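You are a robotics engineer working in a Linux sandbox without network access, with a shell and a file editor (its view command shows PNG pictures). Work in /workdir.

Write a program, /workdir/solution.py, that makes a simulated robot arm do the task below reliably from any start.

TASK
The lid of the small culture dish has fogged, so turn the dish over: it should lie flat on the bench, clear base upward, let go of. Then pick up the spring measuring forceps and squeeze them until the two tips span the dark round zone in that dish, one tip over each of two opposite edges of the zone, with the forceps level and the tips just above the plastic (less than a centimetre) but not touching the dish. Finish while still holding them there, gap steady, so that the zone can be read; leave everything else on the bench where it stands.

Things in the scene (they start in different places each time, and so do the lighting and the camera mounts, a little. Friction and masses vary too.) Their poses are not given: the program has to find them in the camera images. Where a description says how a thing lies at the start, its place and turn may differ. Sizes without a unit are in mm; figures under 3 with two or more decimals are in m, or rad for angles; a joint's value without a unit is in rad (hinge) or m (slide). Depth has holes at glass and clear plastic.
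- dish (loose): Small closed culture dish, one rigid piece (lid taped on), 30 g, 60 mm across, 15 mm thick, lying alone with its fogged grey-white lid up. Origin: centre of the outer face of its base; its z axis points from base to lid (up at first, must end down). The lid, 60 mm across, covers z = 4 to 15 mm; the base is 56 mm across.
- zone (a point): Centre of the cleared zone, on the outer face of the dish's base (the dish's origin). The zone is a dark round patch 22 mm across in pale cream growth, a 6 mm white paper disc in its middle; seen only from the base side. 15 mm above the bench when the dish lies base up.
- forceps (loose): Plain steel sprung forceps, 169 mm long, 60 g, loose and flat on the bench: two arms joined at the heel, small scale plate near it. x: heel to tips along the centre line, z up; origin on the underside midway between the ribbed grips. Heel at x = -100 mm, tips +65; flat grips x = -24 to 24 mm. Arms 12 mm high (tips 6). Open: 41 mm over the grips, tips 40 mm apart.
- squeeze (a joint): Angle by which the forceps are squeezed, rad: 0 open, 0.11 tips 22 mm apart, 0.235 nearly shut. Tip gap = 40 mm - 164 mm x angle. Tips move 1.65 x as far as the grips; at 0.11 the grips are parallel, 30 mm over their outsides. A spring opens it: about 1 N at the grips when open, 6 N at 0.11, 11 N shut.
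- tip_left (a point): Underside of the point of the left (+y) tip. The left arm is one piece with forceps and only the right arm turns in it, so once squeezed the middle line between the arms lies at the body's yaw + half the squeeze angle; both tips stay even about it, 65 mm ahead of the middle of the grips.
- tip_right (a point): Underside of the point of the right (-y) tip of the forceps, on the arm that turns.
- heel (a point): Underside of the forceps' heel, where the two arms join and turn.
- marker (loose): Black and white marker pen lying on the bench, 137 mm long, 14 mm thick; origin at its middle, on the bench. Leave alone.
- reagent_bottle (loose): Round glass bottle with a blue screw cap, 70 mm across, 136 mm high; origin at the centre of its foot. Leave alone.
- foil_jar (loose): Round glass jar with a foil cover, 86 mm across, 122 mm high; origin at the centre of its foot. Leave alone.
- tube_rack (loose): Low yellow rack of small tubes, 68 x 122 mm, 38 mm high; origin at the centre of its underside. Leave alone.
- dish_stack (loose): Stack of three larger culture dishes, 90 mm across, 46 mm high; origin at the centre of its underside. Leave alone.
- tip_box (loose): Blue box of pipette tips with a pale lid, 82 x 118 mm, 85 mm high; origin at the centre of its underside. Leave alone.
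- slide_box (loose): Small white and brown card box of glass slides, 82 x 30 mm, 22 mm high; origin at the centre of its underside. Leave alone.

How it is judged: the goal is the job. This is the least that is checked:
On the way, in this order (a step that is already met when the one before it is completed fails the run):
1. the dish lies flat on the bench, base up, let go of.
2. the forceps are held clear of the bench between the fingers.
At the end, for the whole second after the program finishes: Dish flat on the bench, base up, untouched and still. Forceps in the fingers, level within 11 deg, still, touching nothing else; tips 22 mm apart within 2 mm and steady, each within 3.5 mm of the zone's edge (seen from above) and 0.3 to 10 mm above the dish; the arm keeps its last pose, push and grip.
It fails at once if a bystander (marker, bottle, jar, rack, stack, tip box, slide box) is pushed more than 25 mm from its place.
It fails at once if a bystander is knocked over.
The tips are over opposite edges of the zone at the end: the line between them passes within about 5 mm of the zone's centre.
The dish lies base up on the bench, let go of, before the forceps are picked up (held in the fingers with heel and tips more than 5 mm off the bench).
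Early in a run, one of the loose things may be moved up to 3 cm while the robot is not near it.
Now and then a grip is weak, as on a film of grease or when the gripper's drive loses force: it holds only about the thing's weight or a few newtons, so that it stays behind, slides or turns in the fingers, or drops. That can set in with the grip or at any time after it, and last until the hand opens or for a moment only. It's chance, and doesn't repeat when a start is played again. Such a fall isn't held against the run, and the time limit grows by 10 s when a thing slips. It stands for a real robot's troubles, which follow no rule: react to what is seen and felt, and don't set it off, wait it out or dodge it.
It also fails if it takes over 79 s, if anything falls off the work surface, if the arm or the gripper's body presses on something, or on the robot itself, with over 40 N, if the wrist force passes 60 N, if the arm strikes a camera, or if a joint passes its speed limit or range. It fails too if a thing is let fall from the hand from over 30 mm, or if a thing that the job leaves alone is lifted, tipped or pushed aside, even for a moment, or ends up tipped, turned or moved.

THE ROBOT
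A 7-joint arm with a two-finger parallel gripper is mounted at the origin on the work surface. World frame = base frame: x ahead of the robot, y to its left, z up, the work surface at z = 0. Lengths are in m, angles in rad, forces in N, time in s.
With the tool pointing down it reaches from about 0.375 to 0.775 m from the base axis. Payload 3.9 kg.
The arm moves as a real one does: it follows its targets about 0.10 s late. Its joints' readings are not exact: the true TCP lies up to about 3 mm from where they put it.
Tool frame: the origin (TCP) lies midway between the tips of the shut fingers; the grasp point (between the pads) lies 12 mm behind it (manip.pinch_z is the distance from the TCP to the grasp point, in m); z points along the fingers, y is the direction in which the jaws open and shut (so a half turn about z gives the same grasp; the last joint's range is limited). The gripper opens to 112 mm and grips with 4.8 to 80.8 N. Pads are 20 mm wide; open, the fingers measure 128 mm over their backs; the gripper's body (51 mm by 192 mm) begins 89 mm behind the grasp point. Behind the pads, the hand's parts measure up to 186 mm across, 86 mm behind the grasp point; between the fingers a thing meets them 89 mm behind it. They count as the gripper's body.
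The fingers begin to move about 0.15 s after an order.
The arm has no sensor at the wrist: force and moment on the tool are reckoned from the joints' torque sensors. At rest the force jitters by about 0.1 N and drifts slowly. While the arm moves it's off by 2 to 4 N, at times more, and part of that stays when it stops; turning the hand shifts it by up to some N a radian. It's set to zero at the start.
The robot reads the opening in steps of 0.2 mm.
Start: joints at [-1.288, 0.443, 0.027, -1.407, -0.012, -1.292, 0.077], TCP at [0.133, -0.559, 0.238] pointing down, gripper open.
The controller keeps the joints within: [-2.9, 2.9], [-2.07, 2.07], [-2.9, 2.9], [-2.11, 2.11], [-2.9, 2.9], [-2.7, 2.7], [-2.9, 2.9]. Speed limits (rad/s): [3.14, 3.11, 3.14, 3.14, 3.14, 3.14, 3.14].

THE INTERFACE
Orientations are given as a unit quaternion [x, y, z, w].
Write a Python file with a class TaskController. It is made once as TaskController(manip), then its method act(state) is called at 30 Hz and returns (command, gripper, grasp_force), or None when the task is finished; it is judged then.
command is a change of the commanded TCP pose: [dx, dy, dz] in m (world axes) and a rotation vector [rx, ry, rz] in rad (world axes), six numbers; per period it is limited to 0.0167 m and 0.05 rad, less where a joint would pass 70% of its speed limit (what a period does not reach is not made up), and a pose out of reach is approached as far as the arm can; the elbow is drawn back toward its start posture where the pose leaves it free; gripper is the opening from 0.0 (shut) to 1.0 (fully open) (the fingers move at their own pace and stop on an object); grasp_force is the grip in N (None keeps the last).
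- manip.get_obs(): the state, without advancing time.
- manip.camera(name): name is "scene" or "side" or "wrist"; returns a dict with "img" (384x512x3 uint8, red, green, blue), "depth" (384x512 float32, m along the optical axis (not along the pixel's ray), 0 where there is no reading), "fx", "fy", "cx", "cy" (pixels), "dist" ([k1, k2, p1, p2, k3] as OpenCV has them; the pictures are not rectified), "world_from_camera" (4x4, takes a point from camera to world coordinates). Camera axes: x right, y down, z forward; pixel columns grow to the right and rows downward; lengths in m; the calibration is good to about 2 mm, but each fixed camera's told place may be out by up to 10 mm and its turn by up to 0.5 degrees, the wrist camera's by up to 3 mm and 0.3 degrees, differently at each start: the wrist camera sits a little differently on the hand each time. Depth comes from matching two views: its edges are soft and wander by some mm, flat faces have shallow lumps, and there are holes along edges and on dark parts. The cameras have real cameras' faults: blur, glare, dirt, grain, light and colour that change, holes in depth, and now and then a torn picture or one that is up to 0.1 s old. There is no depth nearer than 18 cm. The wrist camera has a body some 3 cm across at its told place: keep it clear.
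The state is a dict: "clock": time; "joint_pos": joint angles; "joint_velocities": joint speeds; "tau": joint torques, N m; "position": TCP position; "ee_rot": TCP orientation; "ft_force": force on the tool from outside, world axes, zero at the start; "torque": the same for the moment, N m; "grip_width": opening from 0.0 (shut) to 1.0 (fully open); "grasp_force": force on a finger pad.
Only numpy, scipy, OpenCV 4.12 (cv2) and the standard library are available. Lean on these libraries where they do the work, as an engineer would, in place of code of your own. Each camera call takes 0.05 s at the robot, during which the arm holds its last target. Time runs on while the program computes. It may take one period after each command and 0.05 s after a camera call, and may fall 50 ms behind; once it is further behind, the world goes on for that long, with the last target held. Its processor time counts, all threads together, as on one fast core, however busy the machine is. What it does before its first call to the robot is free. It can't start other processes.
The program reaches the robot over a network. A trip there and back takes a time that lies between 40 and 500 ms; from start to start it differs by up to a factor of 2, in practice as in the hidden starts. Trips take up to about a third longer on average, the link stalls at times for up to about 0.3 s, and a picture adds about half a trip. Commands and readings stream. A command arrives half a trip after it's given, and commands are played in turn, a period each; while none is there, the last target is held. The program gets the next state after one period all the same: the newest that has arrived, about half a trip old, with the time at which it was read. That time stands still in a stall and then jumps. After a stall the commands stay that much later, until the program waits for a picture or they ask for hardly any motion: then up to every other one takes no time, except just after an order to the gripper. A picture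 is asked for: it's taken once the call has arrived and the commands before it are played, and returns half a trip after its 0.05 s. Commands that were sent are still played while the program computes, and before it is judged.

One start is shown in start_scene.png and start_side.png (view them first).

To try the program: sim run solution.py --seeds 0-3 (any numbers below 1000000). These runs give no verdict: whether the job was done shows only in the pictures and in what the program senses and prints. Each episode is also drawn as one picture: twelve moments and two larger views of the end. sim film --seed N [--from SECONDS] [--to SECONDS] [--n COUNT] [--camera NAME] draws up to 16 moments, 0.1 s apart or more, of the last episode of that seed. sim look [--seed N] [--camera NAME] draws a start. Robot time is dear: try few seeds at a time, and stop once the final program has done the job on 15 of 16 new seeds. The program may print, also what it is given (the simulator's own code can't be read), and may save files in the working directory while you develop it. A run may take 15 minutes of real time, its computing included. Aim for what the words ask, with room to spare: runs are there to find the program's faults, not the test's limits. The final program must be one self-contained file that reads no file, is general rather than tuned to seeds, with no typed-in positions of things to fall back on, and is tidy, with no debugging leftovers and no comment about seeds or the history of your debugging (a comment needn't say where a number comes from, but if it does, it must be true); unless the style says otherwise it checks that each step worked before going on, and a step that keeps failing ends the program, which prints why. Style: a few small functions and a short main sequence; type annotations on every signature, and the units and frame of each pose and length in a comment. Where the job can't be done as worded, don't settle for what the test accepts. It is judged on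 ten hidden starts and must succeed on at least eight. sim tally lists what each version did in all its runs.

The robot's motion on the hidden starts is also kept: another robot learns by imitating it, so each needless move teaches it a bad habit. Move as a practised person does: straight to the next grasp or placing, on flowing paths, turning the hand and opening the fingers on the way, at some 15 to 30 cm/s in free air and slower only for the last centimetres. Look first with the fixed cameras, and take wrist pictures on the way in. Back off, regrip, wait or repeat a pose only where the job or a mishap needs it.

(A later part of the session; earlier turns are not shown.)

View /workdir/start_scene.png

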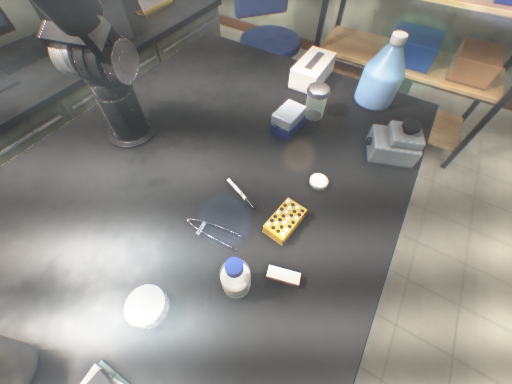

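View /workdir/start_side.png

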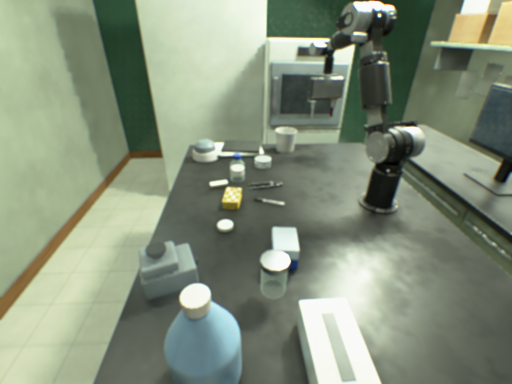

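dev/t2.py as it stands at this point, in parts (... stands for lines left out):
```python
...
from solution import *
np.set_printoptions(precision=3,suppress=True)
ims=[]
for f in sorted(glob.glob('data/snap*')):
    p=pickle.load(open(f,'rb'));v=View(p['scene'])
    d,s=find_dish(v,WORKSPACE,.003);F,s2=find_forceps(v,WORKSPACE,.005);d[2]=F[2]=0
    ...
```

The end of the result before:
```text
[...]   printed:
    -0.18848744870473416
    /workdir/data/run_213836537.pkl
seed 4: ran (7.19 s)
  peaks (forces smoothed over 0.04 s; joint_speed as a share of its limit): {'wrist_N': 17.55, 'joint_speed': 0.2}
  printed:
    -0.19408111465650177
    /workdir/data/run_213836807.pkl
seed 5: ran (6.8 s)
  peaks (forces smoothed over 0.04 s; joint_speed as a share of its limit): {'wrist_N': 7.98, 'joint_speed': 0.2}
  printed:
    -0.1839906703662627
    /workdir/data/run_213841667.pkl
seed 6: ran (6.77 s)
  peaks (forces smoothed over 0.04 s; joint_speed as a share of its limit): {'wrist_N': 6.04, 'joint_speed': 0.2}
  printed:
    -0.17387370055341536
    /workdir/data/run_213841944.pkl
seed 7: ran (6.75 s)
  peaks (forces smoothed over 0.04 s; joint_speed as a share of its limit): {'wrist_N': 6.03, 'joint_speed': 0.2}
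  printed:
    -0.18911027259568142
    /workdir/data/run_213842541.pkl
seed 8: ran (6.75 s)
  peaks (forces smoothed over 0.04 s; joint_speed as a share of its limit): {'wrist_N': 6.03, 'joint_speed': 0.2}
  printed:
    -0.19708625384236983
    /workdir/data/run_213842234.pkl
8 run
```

```bash
cd /workdir; cat > dev/cal3.py <<'E'
import sys;sys.path[:0]=['dev','.']
from show import *
from solution import *
np.set_printoptions(precision=2,suppress=True,linewidth=200)
for f in [l.strip() for l in open('dev/touch.txt') if 'pkl' in l]:
    log,pics=pickle.load(open(f,'rb'))
    out=[]
    for n,c,o in pics:
        v=View(c);out+=[v.bench(o['position'])*1000]
    print(np.array(out),v.plane[:2]*1000,[(round(s['position'][2]*1000,2),round(s['ft_force'][2],1)) for s,c,p in log[-36:-12:3]].__repr__().replace('np.float64',''))
E
python3 dev/cal3.py
```

```text
[-0.34 -0.43 -0.52] [-0.66  4.54] [((2.65), (0.1)), ((2.21), (0.1)), ((1.76), (-0.1)), ((1.33), (-0.1)), ((0.88), (-0.0)), ((0.43), (0.4)), ((-0.02), (0.9)), ((-0.2), (7.3))]
[ 1.47  0.33 -0.18] [-3.78  2.88] [((1.95), (2.7)), ((1.47), (3.2)), ((1.06), (2.9)), ((0.81), (2.8)), ((0.81), (2.8)), ((0.11), (2.2)), ((-0.09), (2.0)), ((-0.21), (8.1))]
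[-0.72 -0.4  -0.34] [0.87 3.38] [((2.77), (0.1)), ((2.31), (0.4)), ((1.83), (0.1)), ((1.42), (0.5)), ((0.98), (0.6)), ((0.54), (0.9)), ((0.02), (0.6)), ((-0.19), (6.6))]
[-5.05 -4.4  -4.17] [-1.18  4.82] [((2.61), (1.1)), ((2.13), (1.3)), ((1.67), (1.1)), ((1.26), (1.5)), ((0.78), (1.4)), ((0.31), (1.0)), ((-0.08), (0.8)), ((-0.2), (7.2))]
[-2.9  -2.68 -2.58] [-2.38  2.13] [((2.7), (1.3)), ((2.27), (1.8)), ((1.66), (2.2)), ((1.21), (2.5)), ((0.8), (2.4)), ((0.35), (2.0)), ((-0.03), (1.7)), ((-0.2), (8.5))]
[0.72 0.77 0.91] [-0.68  4.04] [((2.72), (0.7)), ((2.26), (0.9)), ((1.85), (0.5)), ((1.38), (0.6)), ((0.92), (0.9)), ((0.55), (0.6)), ((0.04), (0.7)), ((-0.2), (6.7))]
[0.74 0.27 0.09] [-3.39  4.77] [((2.66), (0.5)), ((2.24), (1.2)), ((1.79), (1.1)), ((1.33), (1.3)), ((0.88), (1.3)), ((0.45), (1.7)), ((-0.0), (2.5)), ((-0.19), (8.5))]
[ 0.05 -0.14 -0.16] [-5.07  3.07] [((2.65), (0.5)), ((2.19), (0.9)), ((1.74), (1.1)), ((1.34), (0.9)), ((0.87), (1.1)), ((0.42), (1.4)), ((-0.08), (1.2)), ((-0.21), (7.4))]
```

```bash
cd /workdir; cp solution.py dev/v1.py; cat > solution.py <<'E'
"""Turn the culture dish over, then span its zone with the spring forceps.

The dish is pinched with the hand leaning far over. Half a turn of the wrist then takes it well past upright; its
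rim is set on the bench, drawn most of the way down and let go. The forceps are squeezed by setting the fingers'
opening, and their tips are brought over the zone as the wrist camera sees both.

Lengths are in m, angles in rad, forces in N; the frame is the world's unless stated.
"""
from collections.abc import Callable, Generator
from itertools import product
from typing import Any, NamedTuple

import cv2
import numpy as np
from scipy import ndimage, optimize
from scipy.spatial import KDTree
from scipy.spatial.transform import Rotation

Array = np.ndarray
Pose = np.ndarray  # world: TCP x, y, z (m), the hand's lean as a level rotation vector x, y (rad), its yaw (rad)
Leg = tuple[Pose, float]  # where to go, and how fast (m/s)
Command = tuple[Array, float, float]
Steps = Generator[Command, None, Any]  # yields one command per period

PERIOD = 1 / 30  # s
FAST, NEAR, SLOW = 0.28, 0.15, 0.06  # m/s: in free air, on the way down, for the last centimetres
TURN_RATE, LEAN_RATE = 1.35, 0.8  # rad/s
MARGIN = 0.03  # m of room around the hand that a plan aims for
TRIES = 4
WORKSPACE = np.array([[0.25, -0.5], [0.85, 0.5]])  # m: x and y between which things are looked for

HOME = np.array([-1.288, 0.443, 0.027, -1.407, -0.012, -1.292, 0.077])  # rad
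JOINT_LIMITS = np.array([2.9, 2.07, 2.9, 2.11, 2.9, 2.7, 2.9])  # rad
JOINT_AXES = np.array([[0, 0, 1], [0, 1, 0], [0, 0, 1], [0, -1, 0], [0, 0, 1], [0, -1, 0], [0, 0, 1.0]])
# From each joint to the next and on to the TCP (m, in the frame the joint turns), fitted to the arm's readings.
LINKS = np.array([[0, 0, 0.2766], [0, 0.0764, 0], [0, -0.0687, 0.4656], [0, 0, 0],
                  [0, -0.0463, 0.3869], [0, 0, 0], [0, 0, 0.3514]])
# Centre and half sizes (m, tool frame) of boxes around the gripper's body, its stem, the wrist and the camera.
HAND_BOXES = np.array([[0, 0, -0.159, 0.026, 0.096, 0.062], [0, 0, -0.27, 0.034, 0.034, 0.05],
                       [0, 0, -0.355, 0.075, 0.075, 0.05], [0.08, 0, -0.19, 0.018, 0.018, 0.018]])
STROKE = 0.112  # m between the open pads
PAD_CORNER = np.array([0.010, 0, 0])  # m, tool frame: the pads' front corner on the camera's side
PAD_MARKS = np.array([[0.0091, -0.0597, 0], [0.0091, 0.0597, 0]])  # m, tool frame: see camera_error()
FINGER_GAP = 0.003  # m left between the fingers and the bench

DISH_RADIUS, DISH_HEIGHT, ZONE_RADIUS, DISC_RADIUS = 0.030, 0.015, 0.011, 0.003  # m
DISH_OPENING, DISH_FORCE, DISH_LEAN = 0.082, 6.0, np.radians(60)  # m, N, rad
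DISH_BOX = np.array([0, 0, -0.006, 0.036, 0.036, 0.034])  # m, tool frame of the upright hand

# Middle lines of the forceps' open left arm and of the scale plate: x, y, height of the top (m, forceps frame).
ARM_LINE = np.array([[-100, 2.5, 12], [-72, 12, 12], [-56, 14.5, 12], [-24, 17.3, 12],
                     [24, 20, 12], [50, 20.5, 9], [65, 20, 6]]) / 1000
PLATE_LINE = np.array([[-51.5, 12, 14], [-51.5, -25, 14]]) / 1000
TIP_X, TIP_THICKNESS = 0.065, 0.006  # m, forceps frame
FORCEPS_OPENING, SQUEEZED, FORCEPS_FORCE = 0.062, 0.0296, 25.0  # m, m, N
TIP_HEIGHT = DISH_HEIGHT + 0.005  # m above the bench at the end


class Failure(Exception):
    """A step cannot be done."""


class Grip(NamedTuple):
    """How the hand takes the forceps."""

    x: float  # m, forceps frame: where the pads hold
    lean: float  # rad: the fingers point toward the tips by this much
    side: float = 0.0  # m, forceps frame: y of the hand, to which the closing fingers draw the forceps

    def opening(self) -> float:
        return FORCEPS_OPENING + 2 * abs(self.side)

    def box(self) -> Array:
        """Centre and half sizes (m, tool frame of the upright hand) of a box around the held forceps."""
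        return np.array([-0.019 - self.x, 0, -0.003, 0.086, 0.026, 0.008])


# Best first: near the centre of mass, and leaning so that the tips stay beyond the depth camera's near limit.
MEASURING_GRIPS = [Grip(-0.014, 0.12), Grip(-0.004, 0.06), Grip(0.0, 0.0), Grip(0.012, 0.0)]
DRAGGING_GRIPS = [Grip(x, lean) for lean in (0, 0.25, -0.25, 0.45, -0.45, 0.6, -0.6) for x in (-0.03, 0.02, 0.045)]


# ---------------------------------------------------------------- poses and paths

def heading(angle: float) -> Array:
    """Level unit vector at an angle from world x."""
    return np.array([np.cos(angle), np.sin(angle), 0.0])


def azimuth(place: Array) -> float:
    return float(np.arctan2(place[1], place[0]))


def nearest(angle: float, other: float) -> float:
    """The angle, changed by whole turns to lie nearest to another."""
    return other + (angle - other + np.pi) % (2 * np.pi) - np.pi


def rotation(pose: Pose) -> Rotation:
    """World from tool, for one pose or for rows of poses."""
    lean, yaw = (Rotation.from_rotvec(pose[..., 3:] * axes) for axes in ([1, 1, 0], [0, 0, 1]))
    return lean * yaw * Rotation.from_rotvec([np.pi, 0, 0])


def measured_pose(state: dict[str, Any], yaw_near: float) -> Pose:
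    upright = Rotation.from_quat(state["ee_rot"]) * Rotation.from_rotvec([np.pi, 0, 0])
    yaw = nearest(2 * np.arctan2(*upright.as_quat()[2:]), yaw_near)
    return np.r_[state["position"], (upright * Rotation.from_rotvec([0, 0, -yaw])).as_rotvec()[:2], yaw]


def hand_pose(point: Array, toward: float, lean: float, yaw: float, on_tool: Array = np.zeros(3)) -> Pose:
    """Pose that puts `on_tool` (m, tool frame) at `point` (m, world), the fingers leaning `toward` a heading."""
    pose = np.r_[point, lean * np.sin(toward), -lean * np.cos(toward), yaw]
    pose[:3] -= rotation(pose).apply(on_tool)
    return pose


def shifted(pose: Pose, offset: Array) -> Pose:
    """The pose, or rows of poses, moved by an offset (m, world)."""
    return pose + np.r_[offset, 0, 0, 0]


def raised(pose: Pose, height: float) -> Pose:
    return shifted(pose, np.array([0, 0, height]))


def swung(poses: Array, angles: Array) -> Array:
    """Rows of poses, each turned by its angle about the robot's base axis."""
    turns = angles[:, None] * [0, 0, 1]
    return np.c_[Rotation.from_rotvec(turns).apply(poses[:, :3]), Rotation.from_rotvec(turns).apply(poses[:, 3:]) + turns]


def arch(start: Pose, end: Pose, rise: float) -> Array:
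    """Poses on a curve about the base that leaves `start` upward and comes down on `end`; `rise` (m) lifts it."""
    u = np.linspace(0, 1, 19)[1:]
    share, swing = u ** 3 * (10 - 15 * u + 6 * u * u), azimuth(end) - azimuth(start)
    poses = swung(start + (swung(end[None], np.array([-swing])) - start) * share[:, None], swing * share)
    poses[:, 2] = start[2] * (1 - u) ** 3 + 3 * (max(start[2], end[2]) + rise) * u * (1 - u) + end[2] * u ** 3
    return poses


def trajectory(start: Pose, legs: list[Leg]) -> Array:
    """One pose per period along the legs, with the corners, the start and the stop rounded off."""
    poses = np.array([start] + [pose for pose, _ in legs])
    step = np.diff(poses, axis=0)
    moving = np.linalg.norm(step[:, :3], axis=1) / [speed for _, speed in legs]
    turning = np.hypot(np.linalg.norm(step[:, 3:5], axis=1) / LEAN_RATE, step[:, 5] / TURN_RATE)
    times = np.r_[0, np.cumsum(np.maximum(moving, turning) + 1e-6)]
    window = np.hanning(14)[1:-1]
    ticks = np.arange(2 - len(window), times[-1] / PERIOD + len(window)) * PERIOD
    return np.column_stack([np.convolve(np.interp(ticks, times, column), window / window.sum(), "valid")
                            for column in poses.T])


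def joint_frames(joints: Array) -> tuple[Array, Array, Array]:
    """For rows of joint angles: the joints' places and the TCP (m, world), the joints' axes, world from tool."""
    turn, places, axes = np.tile(np.eye(3), (len(joints), 1, 1)), [np.zeros((len(joints), 3))], []
    for angles, axis, link in zip(joints.T, JOINT_AXES, LINKS):
        turn = turn @ Rotation.from_rotvec(angles[:, None] * axis).as_matrix()
        axes.append(turn @ axis)
        places.append(places[-1] + turn @ link)
    return np.stack(places, 1), np.stack(axes, 1), turn * [-1, -1, 1]


def reachable(poses: Array) -> Array:
    """Which poses the arm takes with room to its joint limits and with elbow and wrist bent."""
    joints, wanted = np.tile(HOME, (len(poses), 1)), rotation(poses)
    joints[:, 0] = np.arctan2(poses[:, 1], poses[:, 0])
    joints[:, 6] = joints[:, 0] - poses[:, 5]
    for share in np.linspace(0.25, 0, 12):
        places, axes, turn = joint_frames(joints)
        error = np.c_[poses[:, :3] - places[:, 7], (wanted * Rotation.from_matrix(turn).inv()).as_rotvec()]
        effect = np.concatenate([np.cross(axes, places[:, 7:] - places[:, :7]), axes], axis=2)
        pull = share * (HOME - joints) * [0, 0, 1, 0, 0, 0, 0]
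        rest = error - np.einsum("nji,nj->ni", effect, pull)
        step = pull + (effect @ np.linalg.solve(effect.mT @ effect + 1e-4 * np.eye(6), rest[..., None]))[..., 0]
        joints += step / np.maximum(1, np.abs(step).max(axis=1, keepdims=True) / 0.3)
    return ((np.abs(error).max(axis=1) < 0.003) & (np.abs(joints) < JOINT_LIMITS - 0.1).all(axis=1)
            & (joints[:, 3] < -0.6) & (joints[:, 5] < -0.4))


# ---------------------------------------------------------------- shapes

def grid(corners: Array, step: float) -> Array:
    """x, y (m) of a square grid from one corner to the other; x grows along a row."""
    return np.dstack(np.meshgrid(*(np.arange(low, high + step / 2, step) for low, high in corners.T)))


def around(place: Array, reach: float) -> Array:
    """Corners (m) of the square that reaches so far from a place."""
    return place[:2] + np.array([[-reach], [reach]])


def radii(reach: float, step: float) -> Array:
    """Each cell's distance (m) from the middle one of a square grid."""
    return np.linalg.norm(grid(around(np.zeros(2), round(reach / step) * step), step), axis=2)


def along(line: Array, count: int) -> Array:
    """Evenly spaced points on a polyline."""
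    length = np.r_[0, np.cumsum(np.linalg.norm(np.diff(line, axis=0), axis=1))]
    return np.column_stack([np.interp(np.linspace(0, length[-1], count), length, column) for column in line.T])


def placed(points: Array, forceps: Array) -> Array:
    """Points of the forceps' frame in the world (m), for forceps at x, y, z (m, world) and a yaw."""
    return Rotation.from_rotvec([0, 0, forceps[3]]).apply(points) + forceps[:3]


FORCEPS_POINTS = np.vstack([along(ARM_LINE, 60), along(ARM_LINE * [1, -1, 1], 60), along(PLATE_LINE, 24)])  # m
DISH_POINTS = np.array([radius * heading(angle) + [0, 0, DISH_HEIGHT]  # m, from the middle of its footprint
                        for radius in (DISH_RADIUS / 3, DISH_RADIUS) for angle in np.arange(0, 2 * np.pi, 0.25)])


# ---------------------------------------------------------------- pictures

class View:
    """One picture, with each pixel's place (m, world) and its height above the bench (m); NaN without depth."""

    def __init__(self, shot: dict[str, Any], error: Array) -> None:
        """`error` (m, camera frame) leads from the camera's told place to its true one."""
        self.image, self.depth, self.distortion = shot["img"].astype(np.float32), shot["depth"], shot["dist"]
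        self.matrix = np.array([[shot["fx"], 0, shot["cx"]], [0, shot["fy"], shot["cy"]], [0, 0, 1]])
        self.turn = shot["world_from_camera"][:3, :3]
        self.eye = shot["world_from_camera"][:3, 3] + self.turn @ error
        rays = cv2.initInverseRectificationMap(self.matrix, self.distortion, None, np.eye(3),
                                               self.depth.shape[::-1], cv2.CV_32FC2)[0]
        rays = np.dstack([rays, np.ones_like(self.depth)]) @ self.turn.T
        self.points = self.eye + rays * np.where(self.depth > 0, self.depth, np.nan)[..., None]
        self.plane = bench_plane(self.points[::4, ::4].reshape(-1, 3))
        self.height = (self.points[..., 2] - self.bench(self.points)).astype(np.float32)

    def bench(self, points: Array) -> Array:
        """World z (m) at which this picture shows the bench under the points."""
        return points[..., :2] @ self.plane[:2] + self.plane[2]

    def pixels(self, points: Array) -> Array:
        """Column and row at which points (m: world x, y and height above the bench) show."""
        local = (points + self.bench(points)[..., None] * [0, 0, 1] - self.eye) @ self.turn
        flat = local[..., :2] / np.maximum(local[..., 2:], 1e-3)
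        square = np.minimum((flat ** 2).sum(axis=-1, keepdims=True), 1.5)
        k1, k2, _, _, k3 = self.distortion
        flat *= 1 + square * (k1 + square * (k2 + square * k3))
        return flat * self.matrix.diagonal()[:2] + self.matrix[:2, 2]

    def overhead(self, layer: Array, places: Array, height: float) -> Array:
        """A per-pixel layer read at a grid of world x, y (m), `height` (m) above the bench; NaN out of view."""
        pixels = self.pixels(np.dstack([places, np.full(places.shape[:2], height)]))
        return cv2.remap(layer, pixels.astype(np.float32), None, cv2.INTER_LINEAR, borderValue=np.nan)


def bench_plane(points: Array) -> Array:
    """a, b, c of the plane z = a x + b y + c (m, world) through those of the points that lie on the bench."""
    points = points[(np.abs(points - [0.55, 0, 0]) < [0.4, 0.6, 0.03]).all(axis=1)]
    if len(points) < 200:
        return np.zeros(3)
    terms, plane = np.c_[points[:, :2], np.ones(len(points))], np.array([0, 0, np.median(points[:, 2])])
    for band in (0.008, 0.004, 0.003):
        near = np.abs(terms @ plane - points[:, 2]) < band
        plane = np.linalg.lstsq(terms[near], points[near, 2])[0]
    return plane


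def pad_mark(view: View, expected: Array) -> Array:
    """Pixel of the red pad near an expected one: the row of its top, the middle column of the strip below that."""
    zoom, corner = 4, np.rint(expected).astype(int) - [33, 24]
    patch = view.image[corner[1]:corner[1] + 70, corner[0]:corner[0] + 66]
    red = cv2.resize(patch[..., 0] - patch[..., 1:].max(axis=2), None, fx=zoom, fy=zoom)
    labels = ndimage.label(red >= 0.45 * max(np.percentile(red, 90), 0))[0]
    pad = labels == np.bincount(labels[labels > 0], minlength=1).argmax()
    top = np.argmax(pad.sum(axis=1) >= 2 * zoom)
    strip = pad[top + 2 * zoom:top + 18 * zoom]
    middle = np.mean(strip.argmax(axis=1) + strip.shape[1] - strip[:, ::-1].argmax(axis=1)) / 2
    return corner + np.array([middle, top]) / zoom - 0.5


def camera_error(view: View, pose: Pose) -> Array:
    """From the wrist camera's told place to its true one (m, camera frame), going by the fully open pads."""
    marks = (rotation(pose).apply(PAD_MARKS) + pose[:3] - view.eye) @ view.turn
    expected = cv2.projectPoints(marks, np.zeros(3), np.zeros(3), view.matrix, view.distortion)[0]
    seen = np.array([pad_mark(view, pixel[0]) for pixel in expected])
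    rays = np.c_[cv2.undistortPoints(seen[:, None], view.matrix, view.distortion)[:, 0], np.ones(2)]
    error = (marks - rays * np.linalg.norm(marks[1] - marks[0]) / np.linalg.norm(rays[1] - rays[0])).mean(axis=0)
    return error if np.linalg.norm(error) < 0.006 else np.zeros(3)


def find_dish(view: View, corners: Array, step: float = 0.003) -> Array | None:
    """The middle of the lying dish's footprint (m, world), if it shows between the corners."""
    places, radius = grid(corners, step), radii(0.046, step)
    height = view.overhead(view.height, places, DISH_HEIGHT)
    top, bench = np.float32(np.abs(height - DISH_HEIGHT) < 0.004), np.float32(height < 0.007)
    inner, outer = radius < DISH_RADIUS - 0.002, (radius > DISH_RADIUS + 0.003) & (radius < 0.046)
    score = sum(cv2.filter2D(layer, -1, mask / mask.sum(), borderType=cv2.BORDER_CONSTANT)
                for layer, mask in ((top - bench, inner), (0.5 * bench - 2 * top, outer))) / 1.5
    peak = (score > score.max() - 0.02) & (np.linalg.norm(places - places.reshape(-1, 2)[score.argmax()], axis=2) < 0.01)
    return np.r_[places[peak].mean(axis=0), 0] if score.max() > 0.45 else None


def find_zone(view: View, dish: Array) -> Array | None:
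    """The point on the bench under the zone's centre (m, world), if the dish shows its zone."""
    step = 0.0005
    places, radius = grid(around(dish, 0.032), step), radii(0.016, step)
    grey = np.nan_to_num(view.overhead(view.image.mean(axis=2), places, DISH_HEIGHT))
    pattern = np.float32((radius < DISC_RADIUS) | (radius > ZONE_RADIUS))
    _, score, _, (column, row) = cv2.minMaxLoc(cv2.matchTemplate(grey, pattern, cv2.TM_CCOEFF_NORMED))
    return np.r_[places[row + len(radius) // 2, column + len(radius) // 2], 0] if score > 0.55 else None


def find_forceps(view: View, corners: Array) -> Array | None:
    """The lying forceps' x, y, z (m, world) and yaw, if their origin is between the corners."""
    step, half = 0.003, 38
    height = np.nan_to_num(view.height)
    low = np.clip(height / 0.005, 0, 1) * ~ndimage.maximum_filter(height > 0.019, 5)
    places = grid(corners + [[-half * step], [half * step]], step)
    ridges = np.nan_to_num(view.overhead(low, places, 0.009))
    ridges = ndimage.gaussian_filter(ridges, 0.8) - ndimage.gaussian_filter(ridges, 4)
    best, guess = -np.inf, np.zeros(3)
    for yaw in np.radians(np.arange(0, 360, 4)):
        cells = np.rint(placed(FORCEPS_POINTS, np.r_[0, 0, 0, yaw])[:, :2] / step).astype(int) + half
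        pattern = np.zeros((2 * half + 1, 2 * half + 1), np.float32)
        np.add.at(pattern, (cells[:, 1], cells[:, 0]), 1 / len(cells))
        _, score, _, (column, row) = cv2.minMaxLoc(cv2.matchTemplate(ridges, pattern, cv2.TM_CCORR))
        if score > best:
            best, guess = score, np.r_[places[row + half, column + half], yaw]
    if best < 0.17:
        return None
    smooth = ndimage.gaussian_filter(low, 1.5)

    def mismatch(pose: Array) -> float:
        pixels = view.pixels(placed(FORCEPS_POINTS, np.insert(pose, 2, 0)))
        return -ndimage.map_coordinates(smooth, pixels.T[::-1], order=1).mean()

    simplex = guess + np.vstack([np.zeros(3), np.diag([0.002, 0.002, 0.03])])
    fit = optimize.minimize(mismatch, guess, method="Nelder-Mead", options={"initial_simplex": simplex})
    return np.insert(fit.x, 2, 0)


def find_tips(view: View, expected: Array, yaw: float) -> Array | None:
    """Undersides of the held forceps' two tips (m: world x, y, height above the bench), near an expected middle."""
    axes = np.array([heading(yaw), heading(yaw + np.pi / 2), [0, 0, 1]])
    local = (np.dstack([view.points[..., :2], view.height]) - expected) @ axes.T
    steel = (np.abs(local[..., 0] + 0.01) < 0.035) & (view.height > max(DISH_HEIGHT + 0.004, expected[2] - 0.006))
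    tips = []
    for side in (1, -1):
        arm = local[ndimage.binary_opening(steel & (np.abs(side * local[..., 1] - 0.012) < 0.011), np.ones((2, 2)))]
        if len(arm) < 60:
            return None
        end = np.sort(arm[:, 0])[-4]
        tip = arm[arm[:, 0] > end - 0.011]
        tips.append([end, np.median(tip[:, 1]), np.percentile(tip[:, 2], 85) - TIP_THICKNESS])
    return expected + np.array(tips) @ axes


# ---------------------------------------------------------------- obstacles

def box_distance(points: Array, box: Array) -> Array:
    """Distance (m) from points to a box (centre, half sizes) in the same frame."""
    return np.linalg.norm(np.maximum(np.abs(points - box[:3]) - box[3:], 0), axis=1)


def hand_boxes(opening: float) -> Array:
    """Boxes (m, tool frame) around the fingers at an opening (m) and around the rest of the hand."""
    return np.vstack([[0, 0, -0.05, 0.012, opening / 2 + 0.011, 0.05], HAND_BOXES])


def on_robot(points: Array, joints: Array) -> Array:
    """Which points (m, world) lie on the arm or the hand."""
    places, _, turn = (part[0] for part in joint_frames(joints[None]))
    hand = np.min([box_distance((points - places[7]) @ turn, box) for box in hand_boxes(STROKE)], axis=0)
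    return (hand < 0.025) | (KDTree(along(places[:7], 30)).query(points, distance_upper_bound=0.2)[0] < 0.13)


def find_obstacles(view: View, joints: Array) -> Array:
    """Points (m, world) on the tops and sides of all that stands on the bench, the robot aside."""
    cell, low, shape = 0.007, np.array([0.15, -0.8]), (130, 230)
    height = cv2.medianBlur(np.nan_to_num(view.height), 3)
    depth = np.where(view.depth > 0, view.depth, ndimage.maximum_filter(view.depth, 3))
    smeared = np.minimum(ndimage.maximum_filter(depth, 3) - depth, depth - ndimage.minimum_filter(depth, 3)) > 0.012
    standing = ndimage.binary_opening(~smeared & (height > 0.0045) & (height < 0.35), np.ones((2, 2)))
    standing = ndimage.binary_propagation(standing & (height > 0.006), mask=standing) & (view.depth > 0)
    points = np.c_[view.points[standing][:, :2], np.maximum(height[standing], 0.015)]
    cells = np.rint((points[:, :2] - low) / cell).astype(int)
    keep = ((cells >= 0) & (cells < shape)).all(axis=1) & ~on_robot(points, joints)
    tops = np.zeros(shape)
    np.maximum.at(tops, tuple(cells[keep].T), points[keep, 2])
    tops = np.maximum(tops, 0.105 * ndimage.maximum_filter(tops > 0.129, 5))  # the glass under the bottle's cap
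    levels = tops[..., None] - np.arange(0, 0.35, 0.014)
    i, j, k = np.nonzero((levels > 0) & (levels >= ndimage.minimum_filter(tops, 3)[..., None]))
    return np.c_[low + cell * np.c_[i, j], levels[i, j, k]]


def hidden(view: View, points: Array) -> Array:
    """Which points (m, world) have something in front of them in the picture."""
    depth = ndimage.map_coordinates(ndimage.minimum_filter(view.depth, 3), view.pixels(points).T[::-1], order=0,
                                    cval=np.inf)
    return depth < (points - view.eye) @ view.turn[:, 2] - 0.04


def without(obstacles: Array, thing: Array) -> Array:
    """The obstacles less the low ones that, seen from above, belong to a thing's points (m, world)."""
    distance = KDTree(thing[:, :2]).query(obstacles[:, :2], distance_upper_bound=0.02)[0]
    return obstacles[np.isinf(distance) | (obstacles[:, 2] > 0.021)]


def clearance(obstacles: Array, paths: Array, opening: float, load: Array | None) -> Array:
    """Room (m, up to MARGIN) at each pose of some paths around the hand and a box for what it holds."""
    poses, tree = paths.reshape(-1, 6), KDTree(obstacles)
    turns = rotation(poses).as_matrix()
    upward = turns[:, 2]
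    lowest = poses[:, 2:3] + upward @ HAND_BOXES[:, :3].T - np.abs(upward) @ HAND_BOXES[:, 3:].T
    room = np.minimum(2 * lowest.min(axis=1), MARGIN)  # the bench needs half the room: its place is known
    parts = [(turns, box) for box in hand_boxes(opening)]
    if load is not None:
        parts.append((rotation(poses * [1, 1, 1, 0, 0, 1]).as_matrix(), load))
    for frames, box in parts:
        pairs = KDTree(poses[:, :3] + frames @ box[:3]).sparse_distance_matrix(
            tree, np.linalg.norm(box[3:]) + MARGIN, output_type="ndarray")
        local = np.einsum("ni,nij->nj", obstacles[pairs["j"]] - poses[pairs["i"], :3], frames[pairs["i"]])
        np.minimum.at(room, pairs["i"], box_distance(local, box))
    return room.reshape(paths.shape[:2])


# ---------------------------------------------------------------- plans

def choose(paths: list[Array], costs: list[float] | Array, obstacles: Array, opening: float,
           load: Array | None = None, least_room: float = 0.004) -> int | None:
    """Index of the path that is best by its cost and the room around it, of those within reach."""
    paths, costs, best, least = np.array(paths), np.array(costs), None, np.inf
    for batch in np.array_split(np.argsort(costs), len(costs) // 24 + 1):
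        if costs[batch[0]] >= least:
            break
        room = clearance(obstacles, paths[batch], opening, load).min(axis=1)
        totals = costs[batch] + 6 * (1 - room / MARGIN) ** 2
        hopeful = (room > least_room) & (totals < least)
        if hopeful.any():
            hopeful[hopeful] = reachable(paths[batch[hopeful]].reshape(-1, 6)).reshape(hopeful.sum(), -1).all(axis=1)
        if hopeful.any():
            best, least = batch[hopeful][totals[hopeful].argmin()], totals[hopeful].min()
    return best


def required(value: Any, reason: str) -> Any:
    if value is None:
        raise Failure(reason)
    return value


def route(obstacles: Array, start: Pose, end: Pose, opening: float, load: Array | None = None,
          least_rise: float = 0.0) -> list[Leg]:
    """A low arch from start to end that keeps clear of things."""
    rises = least_rise + np.arange(0, 0.23, 0.02)
    arches = np.array([arch(start, end, rise) for rise in rises])
    room = clearance(obstacles, arches, opening, load)[:, 1:-2]
    crowding = 8 * (1 - room.min(axis=1) / MARGIN) ** 2 + ((1 - room / MARGIN) ** 2).sum(axis=1)
    return [(pose, FAST) for pose in arches[np.argmin(crowding + 6 * rises)]]


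def dish_approach(dish: Array, toward: float, lean: float) -> Array:
    """Poses for a look at the dish, close to it, and with the pads' low corners at its sides; camera uppermost."""
    grasp = hand_pose(dish + 0.003 * heading(toward) + [0, 0, FINGER_GAP], toward, lean, toward, -PAD_CORNER)
    return np.array([shifted(grasp, [0, 0, up] - back * heading(toward))
                     for back, up in ((0.045, 0.06), (0.01, 0.024), (0, 0))])


def plan_dish_approach(obstacles: Array, dish: Array, pose: Pose) -> Array:
    """The approach to the dish that has room, leans far and is turned little from the present pose."""
    choices = [(toward, lean) for toward in np.radians(np.arange(-180, 180, 10)) for lean in np.radians([60, 52, 45])
               if 0.6 < abs(toward - azimuth(dish)) < 2.5]
    paths = [dish_approach(dish, *choice) for choice in choices]
    costs = [0.15 * abs(toward - pose[5]) + 0.5 * abs(abs(toward - azimuth(dish)) - 1.4) + 3 * (DISH_LEAN - lean)
             - 0.6 * np.allclose(path[0, 3:], pose[3:], atol=0.01) for (toward, lean), path in zip(choices, paths)]
    return paths[required(choose(paths, costs, obstacles, DISH_OPENING), "no room to pick up the dish")]


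def laying(toward: float, yaw: float) -> Array:
    """Poses (m from where the dish is to lie) that set its rim on the bench and draw it down; camera undermost."""
    return np.array([hand_pose(ahead * heading(toward) + [0, 0, FINGER_GAP + up], toward, DISH_LEAN, yaw, PAD_CORNER)
                     for ahead, up in ((0.046, 0.021), (0.036, 0.011), (0.022, 0.004), (0.010, 0))])


def plan_laying(obstacles: Array, dish: Array, grasp: Pose) -> tuple[Array, Array]:
    """A free place near the dish (m, world), and the poses that lay it there with the wrist half a turn on."""
    places = np.insert(grid(around(dish, 0.21), 0.035).reshape(-1, 2), 2, dish[2], axis=1)
    places = places[np.abs(np.linalg.norm(places, axis=1) - 0.57) < 0.1]
    crowding = np.maximum(0.085 - KDTree(obstacles[:, :2]).query(places[:, :2])[0], 0)
    half_turn = np.pi * np.sign(azimuth(dish) - grasp[5])
    turns = np.array([0, -0.45, 0.45])
    shapes = [laying(toward, toward + half_turn) for toward in grasp[5] + turns]
    paths = [shifted(shape, place) for place in places for shape in shapes]
    costs = (4 * np.linalg.norm(places - dish, axis=1) + 25 * crowding)[:, None] + 0.4 * np.abs(turns)
    best = required(choose(paths, costs.ravel(), obstacles, DISH_OPENING, DISH_BOX), "no room to lay the dish down")
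    return places[best // len(turns)], paths[best]


def plan_overlook(obstacles: Array, place: Array, yaw: float) -> Pose:
    """An upright pose above a place (m, world) for a look at it, as low and as near a yaw as there is room for."""
    choices = list(product((0.08, 0.12, 0.17), (0, -0.5, 0.5)))
    paths = [np.r_[place[:2], height, 0, 0, yaw + turn][None] for height, turn in choices]
    costs = [8 * height + 0.4 * abs(turn) for height, turn in choices]
    return paths[required(choose(paths, costs, obstacles, DISH_OPENING), "cannot get above the dish")][0]


def holding(forceps: Array, grip: Grip) -> Pose:
    """The hand's pose on forceps that are level at x, y, z (m, world) and a yaw; the camera is over the tips."""
    point = placed(np.array([grip.x, grip.side, FINGER_GAP + PAD_CORNER[0] * abs(np.sin(grip.lean))]), forceps)
    return hand_pose(point, forceps[3], grip.lean, forceps[3])


def forceps_approach(forceps: Array, grip: Grip) -> Array:
    """Poses for a look at the forceps, close above them, and at them."""
    grasp = holding(np.r_[forceps[:3], nearest(forceps[3], azimuth(forceps))], grip)
    return np.array([raised(grasp, height) for height in (0.07, 0.024, 0)])


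def plan_grip(obstacles: Array, forceps: Array) -> Grip:
    """A grip to measure with or, if a neighbour leaves no room for one, a grip to drag the forceps clear."""
    for kinds, least_room in ((MEASURING_GRIPS, 0.012), (DRAGGING_GRIPS, 0.015), (DRAGGING_GRIPS, 0.005)):
        for side in (0, 0.012, 0.022):
            grips = [grip._replace(side=sign * side) for grip in kinds for sign in (1, -1)]
            best = choose([forceps_approach(forceps, grip) for grip in grips], np.linspace(0, 1.2, len(grips)),
                          obstacles, grips[0].opening(), Grip(0, 0).box() if side else None, least_room)
            if best is not None:
                return grips[best]
    raise Failure("no room to pick up the forceps")


def plan_parking(obstacles: Array, pose: Pose, grip: Grip, bench: float) -> tuple[Array, Pose]:
    """A place near the hand (x, y, z in m, world; yaw) where the forceps can be gripped anew, and the pose there."""
    spots = [np.r_[place, bench, pose[5] + turn] for place in grid(around(pose, 0.18), 0.03).reshape(-1, 2)
             if 0.48 < np.linalg.norm(place) < 0.68 for turn in (0, -0.5, 0.5)]
    paths = [np.array([holding(spot, grip), holding(spot, MEASURING_GRIPS[2])]) for spot in spots]
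    costs = [6 * np.linalg.norm(path[0, :2] - pose[:2]) + 0.5 * abs(path[0, 5] - pose[5]) for path in paths]
    best = required(choose(paths, costs, obstacles, FORCEPS_OPENING, grip.box()), "no room to put the forceps down")
    return spots[best], paths[best][0]


def plan_spanning(obstacles: Array, zone: Array, yaw: float, grip: Grip) -> Pose:
    """Pose that holds the tips over the zone (m, world, on the bench), turned little from a yaw."""
    turns = np.radians(np.arange(-150, 151, 10))
    poses = [holding(np.r_[zone - TIP_X * heading(yaw + turn) + [0, 0, TIP_HEIGHT], yaw + turn], grip) for turn in turns]
    paths = [np.array([raised(pose, 0.03), pose]) for pose in poses]
    return poses[required(choose(paths, 0.5 * np.abs(turns), obstacles, SQUEEZED, grip.box()), "no room at the dish")]


# ---------------------------------------------------------------- the robot

class Robot:
    """Streams commands to the arm and keeps what is known of the bench."""

    def __init__(self, manip: Any) -> None:
        self.manip, self.state = manip, {}
        self.pose, self.opening, self.force = np.zeros(6), STROKE, DISH_FORCE  # as commanded; m, N
        self.errors = {"scene": np.zeros(3), "wrist": np.zeros(3)}  # m, camera frame: told place to true place
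        self.tcp_in_camera = np.zeros(3)  # m, wrist camera frame
        self.bystanders = np.empty((0, 3))  # m, world
        self.dish: Array | None = None  # m, world: middle of its footprint
        self.forceps: Array | None = None  # x, y, z (m, world) and yaw

    def command(self, pose: Pose) -> Command:
        change = np.r_[pose[:3] - self.pose[:3], (rotation(pose) * rotation(self.pose).inv()).as_rotvec()]
        self.pose = pose
        return change, self.opening / STROKE, self.force

    def width(self) -> float:
        """The fingers' opening (m)."""
        return self.state["grip_width"] * STROKE

    def move(self, legs: list[Leg], all_well: Callable[[], bool] = lambda: True) -> Steps:
        """Follow the legs, or brake as soon as all is not well; returns whether it stayed so."""
        for pose in trajectory(self.pose, legs):
            if not all_well():
                step = pose - self.pose
                for share in (0.8, 0.6, 0.4, 0.2):
                    yield self.command(self.pose + share * step)
                return False
            yield self.command(pose)
        return True

    def hold(self, seconds: float, until: Callable[[], bool] = lambda: False) -> Steps:
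        """Keep the pose for some time at most; returns whether the awaited thing has come about."""
        for _ in range(round(seconds / PERIOD)):
            if until():
                break
            yield self.command(self.pose)
        return until()

    def descend(self, approach: Array) -> Steps:
        """Go down an approach; returns False, and is back at its top, if the fingers land on something."""
        resting = self.state["ft_force"][2]
        if (yield from self.move([(approach[1], NEAR), (approach[2], SLOW)],
                                 lambda: self.state["ft_force"][2] < resting + 12)):
            return True
        yield from self.move([(approach[0], NEAR)])
        return False

    def release(self, opening: float) -> Steps:
        """Open the fingers to an opening (m)."""
        self.opening = opening
        yield from self.hold(1.0, lambda: self.width() > opening - 0.012)

    def look(self, camera: str) -> View:
        return View(self.manip.camera(camera), self.errors[camera])

    def settle(self) -> Steps:
        """Let the arm come to rest; if it fell short of the commanded pose, go on from where it is."""
        yield from self.hold(0.1)
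        yield from self.hold(0.6, lambda: np.abs(self.state["joint_velocities"]).max() < 0.08)
        pose = measured_pose(self.state, self.pose[5])
        if (np.abs(pose - self.pose) > [0.01, 0.01, 0.01, 0.04, 0.04, 0.04]).any():
            self.pose = pose

    def calibrate(self) -> None:
        self.pose = measured_pose(self.state, self.state["joint_pos"][0])
        view = self.look("wrist")
        self.errors["wrist"] = camera_error(view, self.pose)
        self.tcp_in_camera = (self.pose[:3] - view.eye) @ view.turn - self.errors["wrist"]

    def survey(self, camera: str = "scene") -> View:
        """Note where things are now; what the arm hides stays where it was seen last."""
        view = self.look(camera)
        self.update_things(view)
        points = np.vstack([find_obstacles(view, self.state["joint_pos"]), self.bystanders[hidden(view, self.bystanders)]])
        for thing in self.things():
            points = without(points, thing)
        self.bystanders = points
        return view

    def update_things(self, view: View) -> None:
        dish = find_dish(view, WORKSPACE if self.dish is None else around(self.dish, 0.1))
        forceps = find_forceps(view, WORKSPACE if self.forceps is None else around(self.forceps, 0.05))
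        self.dish = self.dish if dish is None else dish
        self.forceps = self.forceps if forceps is None else forceps

    def align(self, view: View, seen: Array, expected: Array) -> None:
        """Shift the scene camera's findings by what it was out on a thing that the wrist camera now shows."""
        offset = np.r_[seen[:2] - expected[:2], 0]
        if np.linalg.norm(offset) < 0.018:
            self.bystanders = self.bystanders + offset
            self.errors["scene"] = self.errors["scene"] + offset @ view.turn

    def things(self, dish: bool = True, forceps: bool = True) -> list[Array]:
        """Points (m, world) on the dish and on the forceps, as far as asked for and known."""
        return (([DISH_POINTS + self.dish] if dish and self.dish is not None else [])
                + ([placed(FORCEPS_POINTS, self.forceps)] if forceps and self.forceps is not None else []))

    def obstacles(self, dish: bool = True, forceps: bool = True) -> Array:
        return np.vstack([self.bystanders, *self.things(dish, forceps)])

    def travel(self, pose: Pose, first: tuple[Leg, ...] = ()) -> Steps:
        """Take the empty hand to a pose, by way of some first legs, and come to rest there."""
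        start = first[-1][0] if first else self.pose
        yield from self.move([*first, *route(self.obstacles(), start, pose, max(self.opening, self.width()))])
        yield from self.settle()

    def search(self, name: str) -> Steps:
        """Find the "dish" or the "forceps" if their place is unknown, if need be from above with the wrist camera."""
        if getattr(self, name) is None:
            self.survey()
        for bearing in sorted((-0.5, 0, 0.5), key=lambda angle: abs(angle - azimuth(self.pose))):
            if getattr(self, name) is None:
                yield from self.travel(np.r_[0.56 * heading(bearing)[:2], 0.22, 0, 0, bearing])
                self.update_things(self.look("wrist"))
                self.survey()
        required(getattr(self, name), f"cannot find the {name} lying flat on the bench")


def bench_level(view: View, place: Array) -> float:
    """World z (m) to reckon with for the bench at a place: the arm's readings count for more than the camera's."""
    return float(np.clip(0.35 * view.bench(place), -0.0007, 0.0015))


# ---------------------------------------------------------------- the task

def check_dish(robot: Robot, first: tuple[Leg, ...] = ()) -> Steps:
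    """Look down on the dish, turning toward the forceps on the way; returns whether it lies base up."""
    yaw = robot.pose[5]
    if robot.forceps is not None:
        yaw += np.clip(nearest(robot.forceps[3], azimuth(robot.forceps)) - yaw, -0.9, 0.9)
    yield from robot.travel(plan_overlook(robot.obstacles(), robot.dish, yaw), first)
    for _ in range(2):
        view = robot.look("wrist")
        robot.dish = find_dish(view, WORKSPACE)
        zone = None if robot.dish is None else find_zone(view, robot.dish)
        if zone is not None:
            robot.dish = zone
            break
    robot.survey()
    return zone is not None


def roll_dish(robot: Robot, approach: Array) -> Steps:
    """Pinch the dish, turn it and lay it down; returns once the fingers are open again, whatever became of it."""
    def held() -> bool:
        return abs(robot.width() - 2 * DISH_RADIUS) < 0.007

    obstacles = robot.obstacles(dish=False)
    place, lay = plan_laying(obstacles, robot.dish, approach[2])
    roll = route(obstacles, approach[2], lay[0], 2 * DISH_RADIUS, DISH_BOX, 0.04)
    if not (yield from robot.descend(approach)):
        return
    robot.opening, robot.force = 0.045, DISH_FORCE
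    yield from robot.hold(1.2, lambda: held() and robot.state["grasp_force"] > DISH_FORCE / 2)
    if (yield from robot.move(roll + [(pose, SLOW) for pose in lay[1:]], held)):
        robot.dish = place
    else:
        print("The dish slipped out of the fingers.")
        robot.dish = np.r_[robot.state["position"][:2], 0]
    yield from robot.release(DISH_OPENING)


def turn_dish_over(robot: Robot) -> Steps:
    robot.opening = DISH_OPENING
    for _ in range(2 * TRIES):
        yield from robot.search("dish")
        approach = plan_dish_approach(robot.obstacles(dish=False), robot.dish, robot.pose)
        yield from robot.travel(approach[0])
        scene, view, expected = robot.survey(), robot.look("wrist"), robot.dish
        robot.dish = find_dish(view, around(expected, 0.1), 0.001)
        if robot.dish is None:
            continue
        if find_zone(view, robot.dish) is not None:
            return
        robot.align(scene, robot.dish, expected)
        robot.dish[2] = bench_level(view, robot.dish)
        approach = plan_dish_approach(robot.obstacles(dish=False), robot.dish, robot.pose)
        if not np.allclose(approach[0], robot.pose, atol=0.04):
            continue
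        yield from roll_dish(robot, approach)
        if (yield from check_dish(robot, ((raised(robot.pose, 0.02), NEAR),))):
            return
    raise Failure("the dish does not come to lie base up")


def take_forceps(robot: Robot) -> Steps:
    """Close the fingers on the forceps; returns the grip, or None if they are not in them."""
    yield from robot.search("forceps")
    grip = plan_grip(robot.obstacles(forceps=False), robot.forceps)
    robot.opening = grip.opening()
    yield from robot.travel(forceps_approach(robot.forceps, grip)[0])
    view, expected = robot.look("wrist"), robot.forceps
    robot.forceps = find_forceps(view, around(expected, 0.06))
    if robot.forceps is None:
        return None
    robot.align(view, robot.forceps, expected)
    robot.forceps[2] = bench_level(view, robot.forceps)
    grip = plan_grip(robot.obstacles(forceps=False), robot.forceps)
    approach, robot.opening = forceps_approach(robot.forceps, grip), grip.opening()
    if not np.allclose(approach[0], robot.pose, atol=[0.035] * 3 + [0.2] * 3):
        return None
    if not (yield from robot.descend(approach)):
        return None
    robot.opening, robot.force = SQUEEZED, FORCEPS_FORCE
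    if (yield from robot.hold(1.5, lambda: squeezing(robot))):
        return grip._replace(side=0.0)
    print("The forceps are not squeezed.")
    yield from let_go(robot)
    return None


def squeezing(robot: Robot) -> bool:
    """Whether the fingers are at their set opening with the forceps' spring pushing on them."""
    return abs(robot.width() - SQUEEZED) < 0.001 and robot.state["grasp_force"] > 2.0


def let_go(robot: Robot) -> Steps:
    yield from robot.release(FORCEPS_OPENING)
    yield from robot.move([(raised(robot.pose, 0.07), NEAR)])


def put_forceps_down(robot: Robot, grip: Grip) -> Steps:
    obstacles = robot.obstacles(forceps=False)
    robot.forceps, pose = plan_parking(obstacles, robot.pose, grip, robot.forceps[2])
    yield from robot.move([(pose, NEAR) for pose, _ in route(obstacles, robot.pose, pose, SQUEEZED, grip.box())])
    yield from let_go(robot)


def span_zone(robot: Robot, grip: Grip) -> Steps:
    """Carry the forceps to the dish and set the tips over the zone; returns whether they are held well there."""
    target = plan_spanning(robot.bystanders, robot.dish, robot.pose[5], grip)
    legs = route(robot.obstacles(forceps=False), robot.pose, raised(target, 0.015), SQUEEZED, grip.box(), 0.01)
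    reach = np.r_[0, 0, 0, target[5]]
    to_tips = placed(np.array([TIP_X, 0, 0]), reach) - holding(reach, grip)[:3]  # m, world: from the TCP
    for _ in range(TRIES + 1):
        if not (yield from robot.move(legs, lambda: squeezing(robot))):
            return False
        yield from robot.settle()
        view = robot.look("wrist")
        tcp = view.eye + view.turn @ robot.tcp_in_camera
        tips, dish = find_tips(view, tcp + to_tips, target[5]), find_dish(view, around(robot.dish, 0.1))
        if tips is None or not sitting_well(tips, tcp + to_tips) or not squeezing(robot):
            return False
        zone = None if dish is None else find_zone(view, dish)
        if zone is None:
            legs = [(robot.pose, SLOW)]
            continue
        robot.dish, miss = zone, zone + [0, 0, TIP_HEIGHT] - tips.mean(axis=0)
        if (np.abs(Rotation.from_rotvec([0, 0, -target[5]]).apply(miss)) < [0.0025, 0.0013, 0.0022]).all():
            print(f"The tips span the zone, {1000 * (tips[:, 2].mean() - DISH_HEIGHT):.1f} mm above the dish.")
            return True
        legs = [(np.r_[tcp + miss, target[3:]], SLOW)]
    raise Failure("cannot bring the tips over the zone")


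def sitting_well(tips: Array, expected: Array) -> bool:
    """Whether the tips (m, world) are the zone's width apart and where a grip that has not slipped puts them."""
    offset, gap = tips.mean(axis=0) - expected, np.linalg.norm(tips[0, :2] - tips[1, :2])
    return np.linalg.norm(offset[:2]) < 0.01 and abs(offset[2]) < 0.006 and abs(gap - 2 * ZONE_RADIUS) < 0.004


def measure_zone(robot: Robot) -> Steps:
    for _ in range(2 * TRIES):
        grip = yield from take_forceps(robot)
        if grip is None:
            continue
        if grip in MEASURING_GRIPS:
            if (yield from span_zone(robot, grip)):
                return
            print("The forceps slipped in the fingers.")
            yield from robot.settle()
        if robot.state["grasp_force"] > 0.5:
            yield from put_forceps_down(robot, grip)
        else:
            robot.forceps = None
    raise Failure("cannot get a steady hold of the forceps")


def main(robot: Robot) -> Steps:
    robot.calibrate()
    robot.survey()
    yield from turn_dish_over(robot)
    yield from measure_zone(robot)


class TaskController:
    def __init__(self, manip: Any) -> None:
        self.robot = Robot(manip)
        self.steps = main(self.robot)

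    def act(self, state: dict[str, Any]) -> Command | None:
        self.robot.state = state
        try:
            return next(self.steps, None)
        except Failure as failure:
            print(f"Giving up: {failure}.")
            return None
E
python3 - <<'E'
s=open('/workdir/solution.py').read()
s=s.replace('''        self.errors = {"scene": np.zeros(3), "wrist": np.zeros(3)}  # m, camera frame: told place to true place
''','''        self.wrist_error = np.zeros(3)  # m, camera frame: from the wrist camera's told place to its true one
        self.scene_error = np.zeros(3)  # m, world: the same for the scene camera
''').replace('''    def look(self, camera: str) -> View:
        return View(self.manip.camera(camera), self.errors[camera])
''','''    def look(self) -> View:
        """A picture from the wrist camera."""
        shot = self.manip.camera("wrist")
        return View(shot, shot["world_from_camera"][:3, :3] @ self.wrist_error)
''').replace('look("wrist")','look()').replace('self.errors["wrist"]','self.wrist_error').replace('''def survey(self, camera: str = "scene") -> View:''','def survey(self) -> None:').replace('view = self.look(camera)','view = View(self.manip.camera("scene"), self.scene_error)').replace('''        self.bystanders = points
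        return view
''','''        self.bystanders = points
''').replace('def align(self, view: View, seen','def align(self, seen').replace('''            self.bystanders = self.bystanders + offset
            self.errors["scene"] = self.errors["scene"] + offset @ view.turn
''','''            self.bystanders, self.scene_error = self.bystanders + offset, self.scene_error + offset
''').replace('''        scene, view, expected = robot.survey(), robot.look(), robot.dish''','''        robot.survey()
        view, expected = robot.look(), robot.dish''').replace('align(scene, ','align(').replace('align(view, ','align(').replace('''(m, camera frame) leads from''','''(m, world) leads from''').replace('[:3, 3] + self.turn @ error','[:3, 3] + error')
open('/workdir/solution.py','w').write(s)
E
cat > dev/tail.py <<'E'


_Base = TaskController
class _Rec:
    def __init__(s, m): s.m = m; s.pics = []; s.pinch_z = m.pinch_z; s.st = None
    def camera(s, n):
        c = s.m.camera(n); s.pics.append((n, c, s.st)); return c
def _wrap(name):
    f = globals()[name]
    def g(*a, **k):
        r = f(*a, **k)
        print(' ', round(_cur.st['clock'], 1), name, repr(r).replace('array', '').replace('\n', '').replace('  ', ''), ('exp %s' % a[1]) if name == 'find_tips' else '')
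        return r
    globals()[name] = g
for _n in ('camera_error', 'find_zone', 'find_tips', 'plan_grip', 'find_dish', 'find_forceps'): _wrap(_n)
class TaskController(_Base):
    def __init__(s, m):
        global _cur
        np.set_printoptions(precision=4, suppress=True, linewidth=200)
        _cur = s.rec = _Rec(m); super().__init__(s.rec); s.log = []
    def act(s, st):
        import pickle, time, traceback
        s.rec.st = st
        try: c = super().act(st)
        except Exception: print(traceback.format_exc()); c = None
        s.log.append((st, c, s.robot.pose.copy()))
        if c is None:
            name = f'/workdir/data/run_{time.time_ns() // 1000000 % 10**9}.pkl'
            pickle.dump((s.log, s.rec.pics), open(name, 'wb')); print(name)
        return c
E
cat > dev/t2.py <<'E'
import sys;sys.path[:0]=['dev','.']
from show import *
import glob,time,re
src=open('solution.py').read().replace('    if best < 0.17:','    SC.append(best)\n    if best < 0.17:').replace('    peak = (score >','    SC.append(score.max())\n    peak = (score >')
SC=[];exec(src)
np.set_printoptions(precision=3,suppress=True,linewidth=200)
class M:
    def __init__(s,p): s.p=p
    def camera(s,n): return s.p[n]
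st0=pickle.load(open(glob.glob('data/probe*')[0],'rb'))[0][0][0]
shots=[pickle.load(open(f,'rb')) for f in sorted(glob.glob('data/snap*'))]
for p in shots:
    r=Robot(M(p));r.state=st0;r.calibrate();SC.clear();t=time.process_time();r.survey();d,F=r.dish,r.forceps
    v=View(p['scene'],np.zeros(3));h=v.height.copy()
    for thing in r.things():
        for u in v.pixels(thing): cv2.circle(v.height,np.rint(u).astype(int),6,0,-1)
    t=time.process_time();find_dish(v,WORKSPACE);find_forceps(v,WORKSPACE)
    T=[time.process_time()];tk=lambda:T.append(time.process_time())
    A=lambda r:np.array([p for p,_ in r]);mm=lambda o,x,*a:round(clearance(o,x[None],*a).min()*1000)
    o=r.obstacles(dish=False);g=plan_dish_approach(o,d,r.pose);rt=A(route(r.obstacles(),r.pose,g[0],STROKE));tk()
    pl,lay=plan_laying(o,d,g[2]);roll=A(route(o,g[2],lay[0],.06,DISH_BOX,.04));tk();r.dish=pl
    o2=r.obstacles(forceps=False);gr=plan_grip(o2,F);tk();fg=forceps_approach(F,gr)
    print(r.wrist_error*1000,np.array(SC),'pick',round(np.degrees(g[2,5]-azimuth(d))),round(np.degrees(np.hypot(*g[2,3:5]))),mm(o,g,DISH_OPENING,None),mm(o,rt,STROKE,None),reachable(rt).all(),'lay',pl[:2]-d[:2],mm(o,lay,DISH_OPENING,DISH_BOX),'roll',roll[:,2].max().round(3),mm(o,roll,.06,DISH_BOX),reachable(roll).all(),tuple(gr),mm(o2,fg,gr.opening(),None),end=' ')
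    gr=gr._replace(side=0.)
    if gr in MEASURING_GRIPS:
        sp=plan_spanning(r.bystanders,pl,fg[2,5],gr);ca=A(route(o2,fg[2],raised(sp,.015),SQUEEZED,gr.box(),.01));tk()
        print('span',round(np.degrees(sp[5]-fg[2,5])),mm(r.bystanders,sp[None],SQUEEZED,gr.box()),ca[:,2].max().round(3),mm(o2,ca[:-2],SQUEEZED,gr.box()),reachable(ca).all(),np.diff(T).round(2))
    else:
        s,po=plan_parking(o2,fg[2],gr,0);ca=A(route(o2,fg[2],po,SQUEEZED,gr.box()));tk();print('PARK',po-fg[2],ca[:,2].max().round(3),mm(o2,ca,SQUEEZED,gr.box()),plan_grip(o2,s),np.diff(T).round(2))
E
OPENBLAS_NUM_THREADS=1 python3 dev/t2.py
```

```text
[ 2.337 -0.957  1.632] [0.775 0.266 0.221 0.138] pick -77 60 30 30 True lay [0. 0.] 26 roll 0.06 30 True (-0.014, 0.12, 0) 17 span 50 30 0.088 30 True [0.02 0.02 0.01 0.03]
[0.571 0.269 2.605] [0.913 0.292 0.229 0.137] pick -75 60 30 30 True lay [0.    0.035] 23 roll 0.075 30 True (-0.004, 0.06, 0) 16 span 0 30 0.073 29 True [0.02 0.02 0.01 0.03]
[ 0.151  1.325 -0.732] [0.752 0.341 0.204 0.136] pick -63 52 29 30 True lay [-0.07 -0.07] 17 roll 0.09 30 True (-0.014, 0.12, 0) 30 span -10 30 0.059 28 True [0.02 0.07 0.01 0.03]
[-0.129 -1.455 -0.006] [0.767 0.334 0.222 0.179] pick -62 60 29 30 True lay [0.    0.035] 21 roll 0.15 21 True (-0.014, 0.12, 0) 30 span 0 30 0.088 30 True [0.02 0.04 0.01 0.03]
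[-0.538  3.058  1.462] [0.829 0.298 0.196 0.149] pick -81 60 25 30 True lay [ 0.    -0.035] 26 roll 0.06 30 True (-0.014, 0.12, 0) 30 span -50 30 0.059 28 True [0.02 0.02 0.01 0.03]
[-0.835 -0.543  3.283] [0.801 0.335 0.204 0.187] pick -76 52 30 30 True lay [-0.07 -0.07] 26 roll 0.06 30 True (0.045, -0.25, 0) 28 PARK [ 0.003  0.059 -0.     0.108 -0.06  -0.5  ] 0.11 14 Grip(x=0.012, lean=0.0, side=0) [0.02 0.02 0.02 0.09]
[ 1.326 -0.38   2.518] [0.512 0.2   0.198 0.174] pick -75 60 8 30 True lay [0.105 0.105] 24 roll 0.225 4 True (-0.014, 0.12, 0) 26 span -40 27 0.073 27 True [0.03 0.03 0.01 0.03]
[ 1.079 -0.018  1.35 ] [0.716 0.347 0.208 0.175] pick 76 60 30 30 True lay [-0.035 -0.07 ] 26 roll 0.06 30 True (-0.014, 0.12, 0) 30 span -10 30 0.073 30 True [0.02 0.02 0.01 0.03]
[-1.049  0.862  2.13 ] [0.865 0.286 0.226 0.152] pick -64 60 30 30 True lay [0.    0.035] 26 roll 0.075 29 True (-0.014, 0.12, 0) 30 span 0 30 0.073 28 True [0.02 0.02 0.01 0.03]
[ 2.299 -0.762 -0.39 ] [0.775 0.364 0.233 0.174] pick 80 60 26 30 True lay [-0.175 -0.105] 26 roll 0.165 27 False (-0.014, 0.12, 0) 20 span 60 30 0.073 21 True [0.02 0.03 0.01 0.03]
[-1.187 -1.396  0.54 ] [0.788 0.348 0.219 0.146] pick 77 60 26 30 True lay [0.07  0.105] 26 roll 0.06 26 True (0.045, -0.25, 0.022) 21 PARK [ 0.042  0.045 -0.    -0.102  0.07   0.5  ] 0.125 19 Grip(x=0.0, lean=0.0, side=0) [0.02 0.04 0.06 0.09]
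[0.687 1.172 3.672] [0.829 0.322 0.203 0.171] pick -110 60 30 30 True lay [0. 0.] 26 roll 0.06 30 True (-0.014, 0.12, 0) 30 span -50 30 0.059 28 True [0.02 0.02 0.01 0.03]
```

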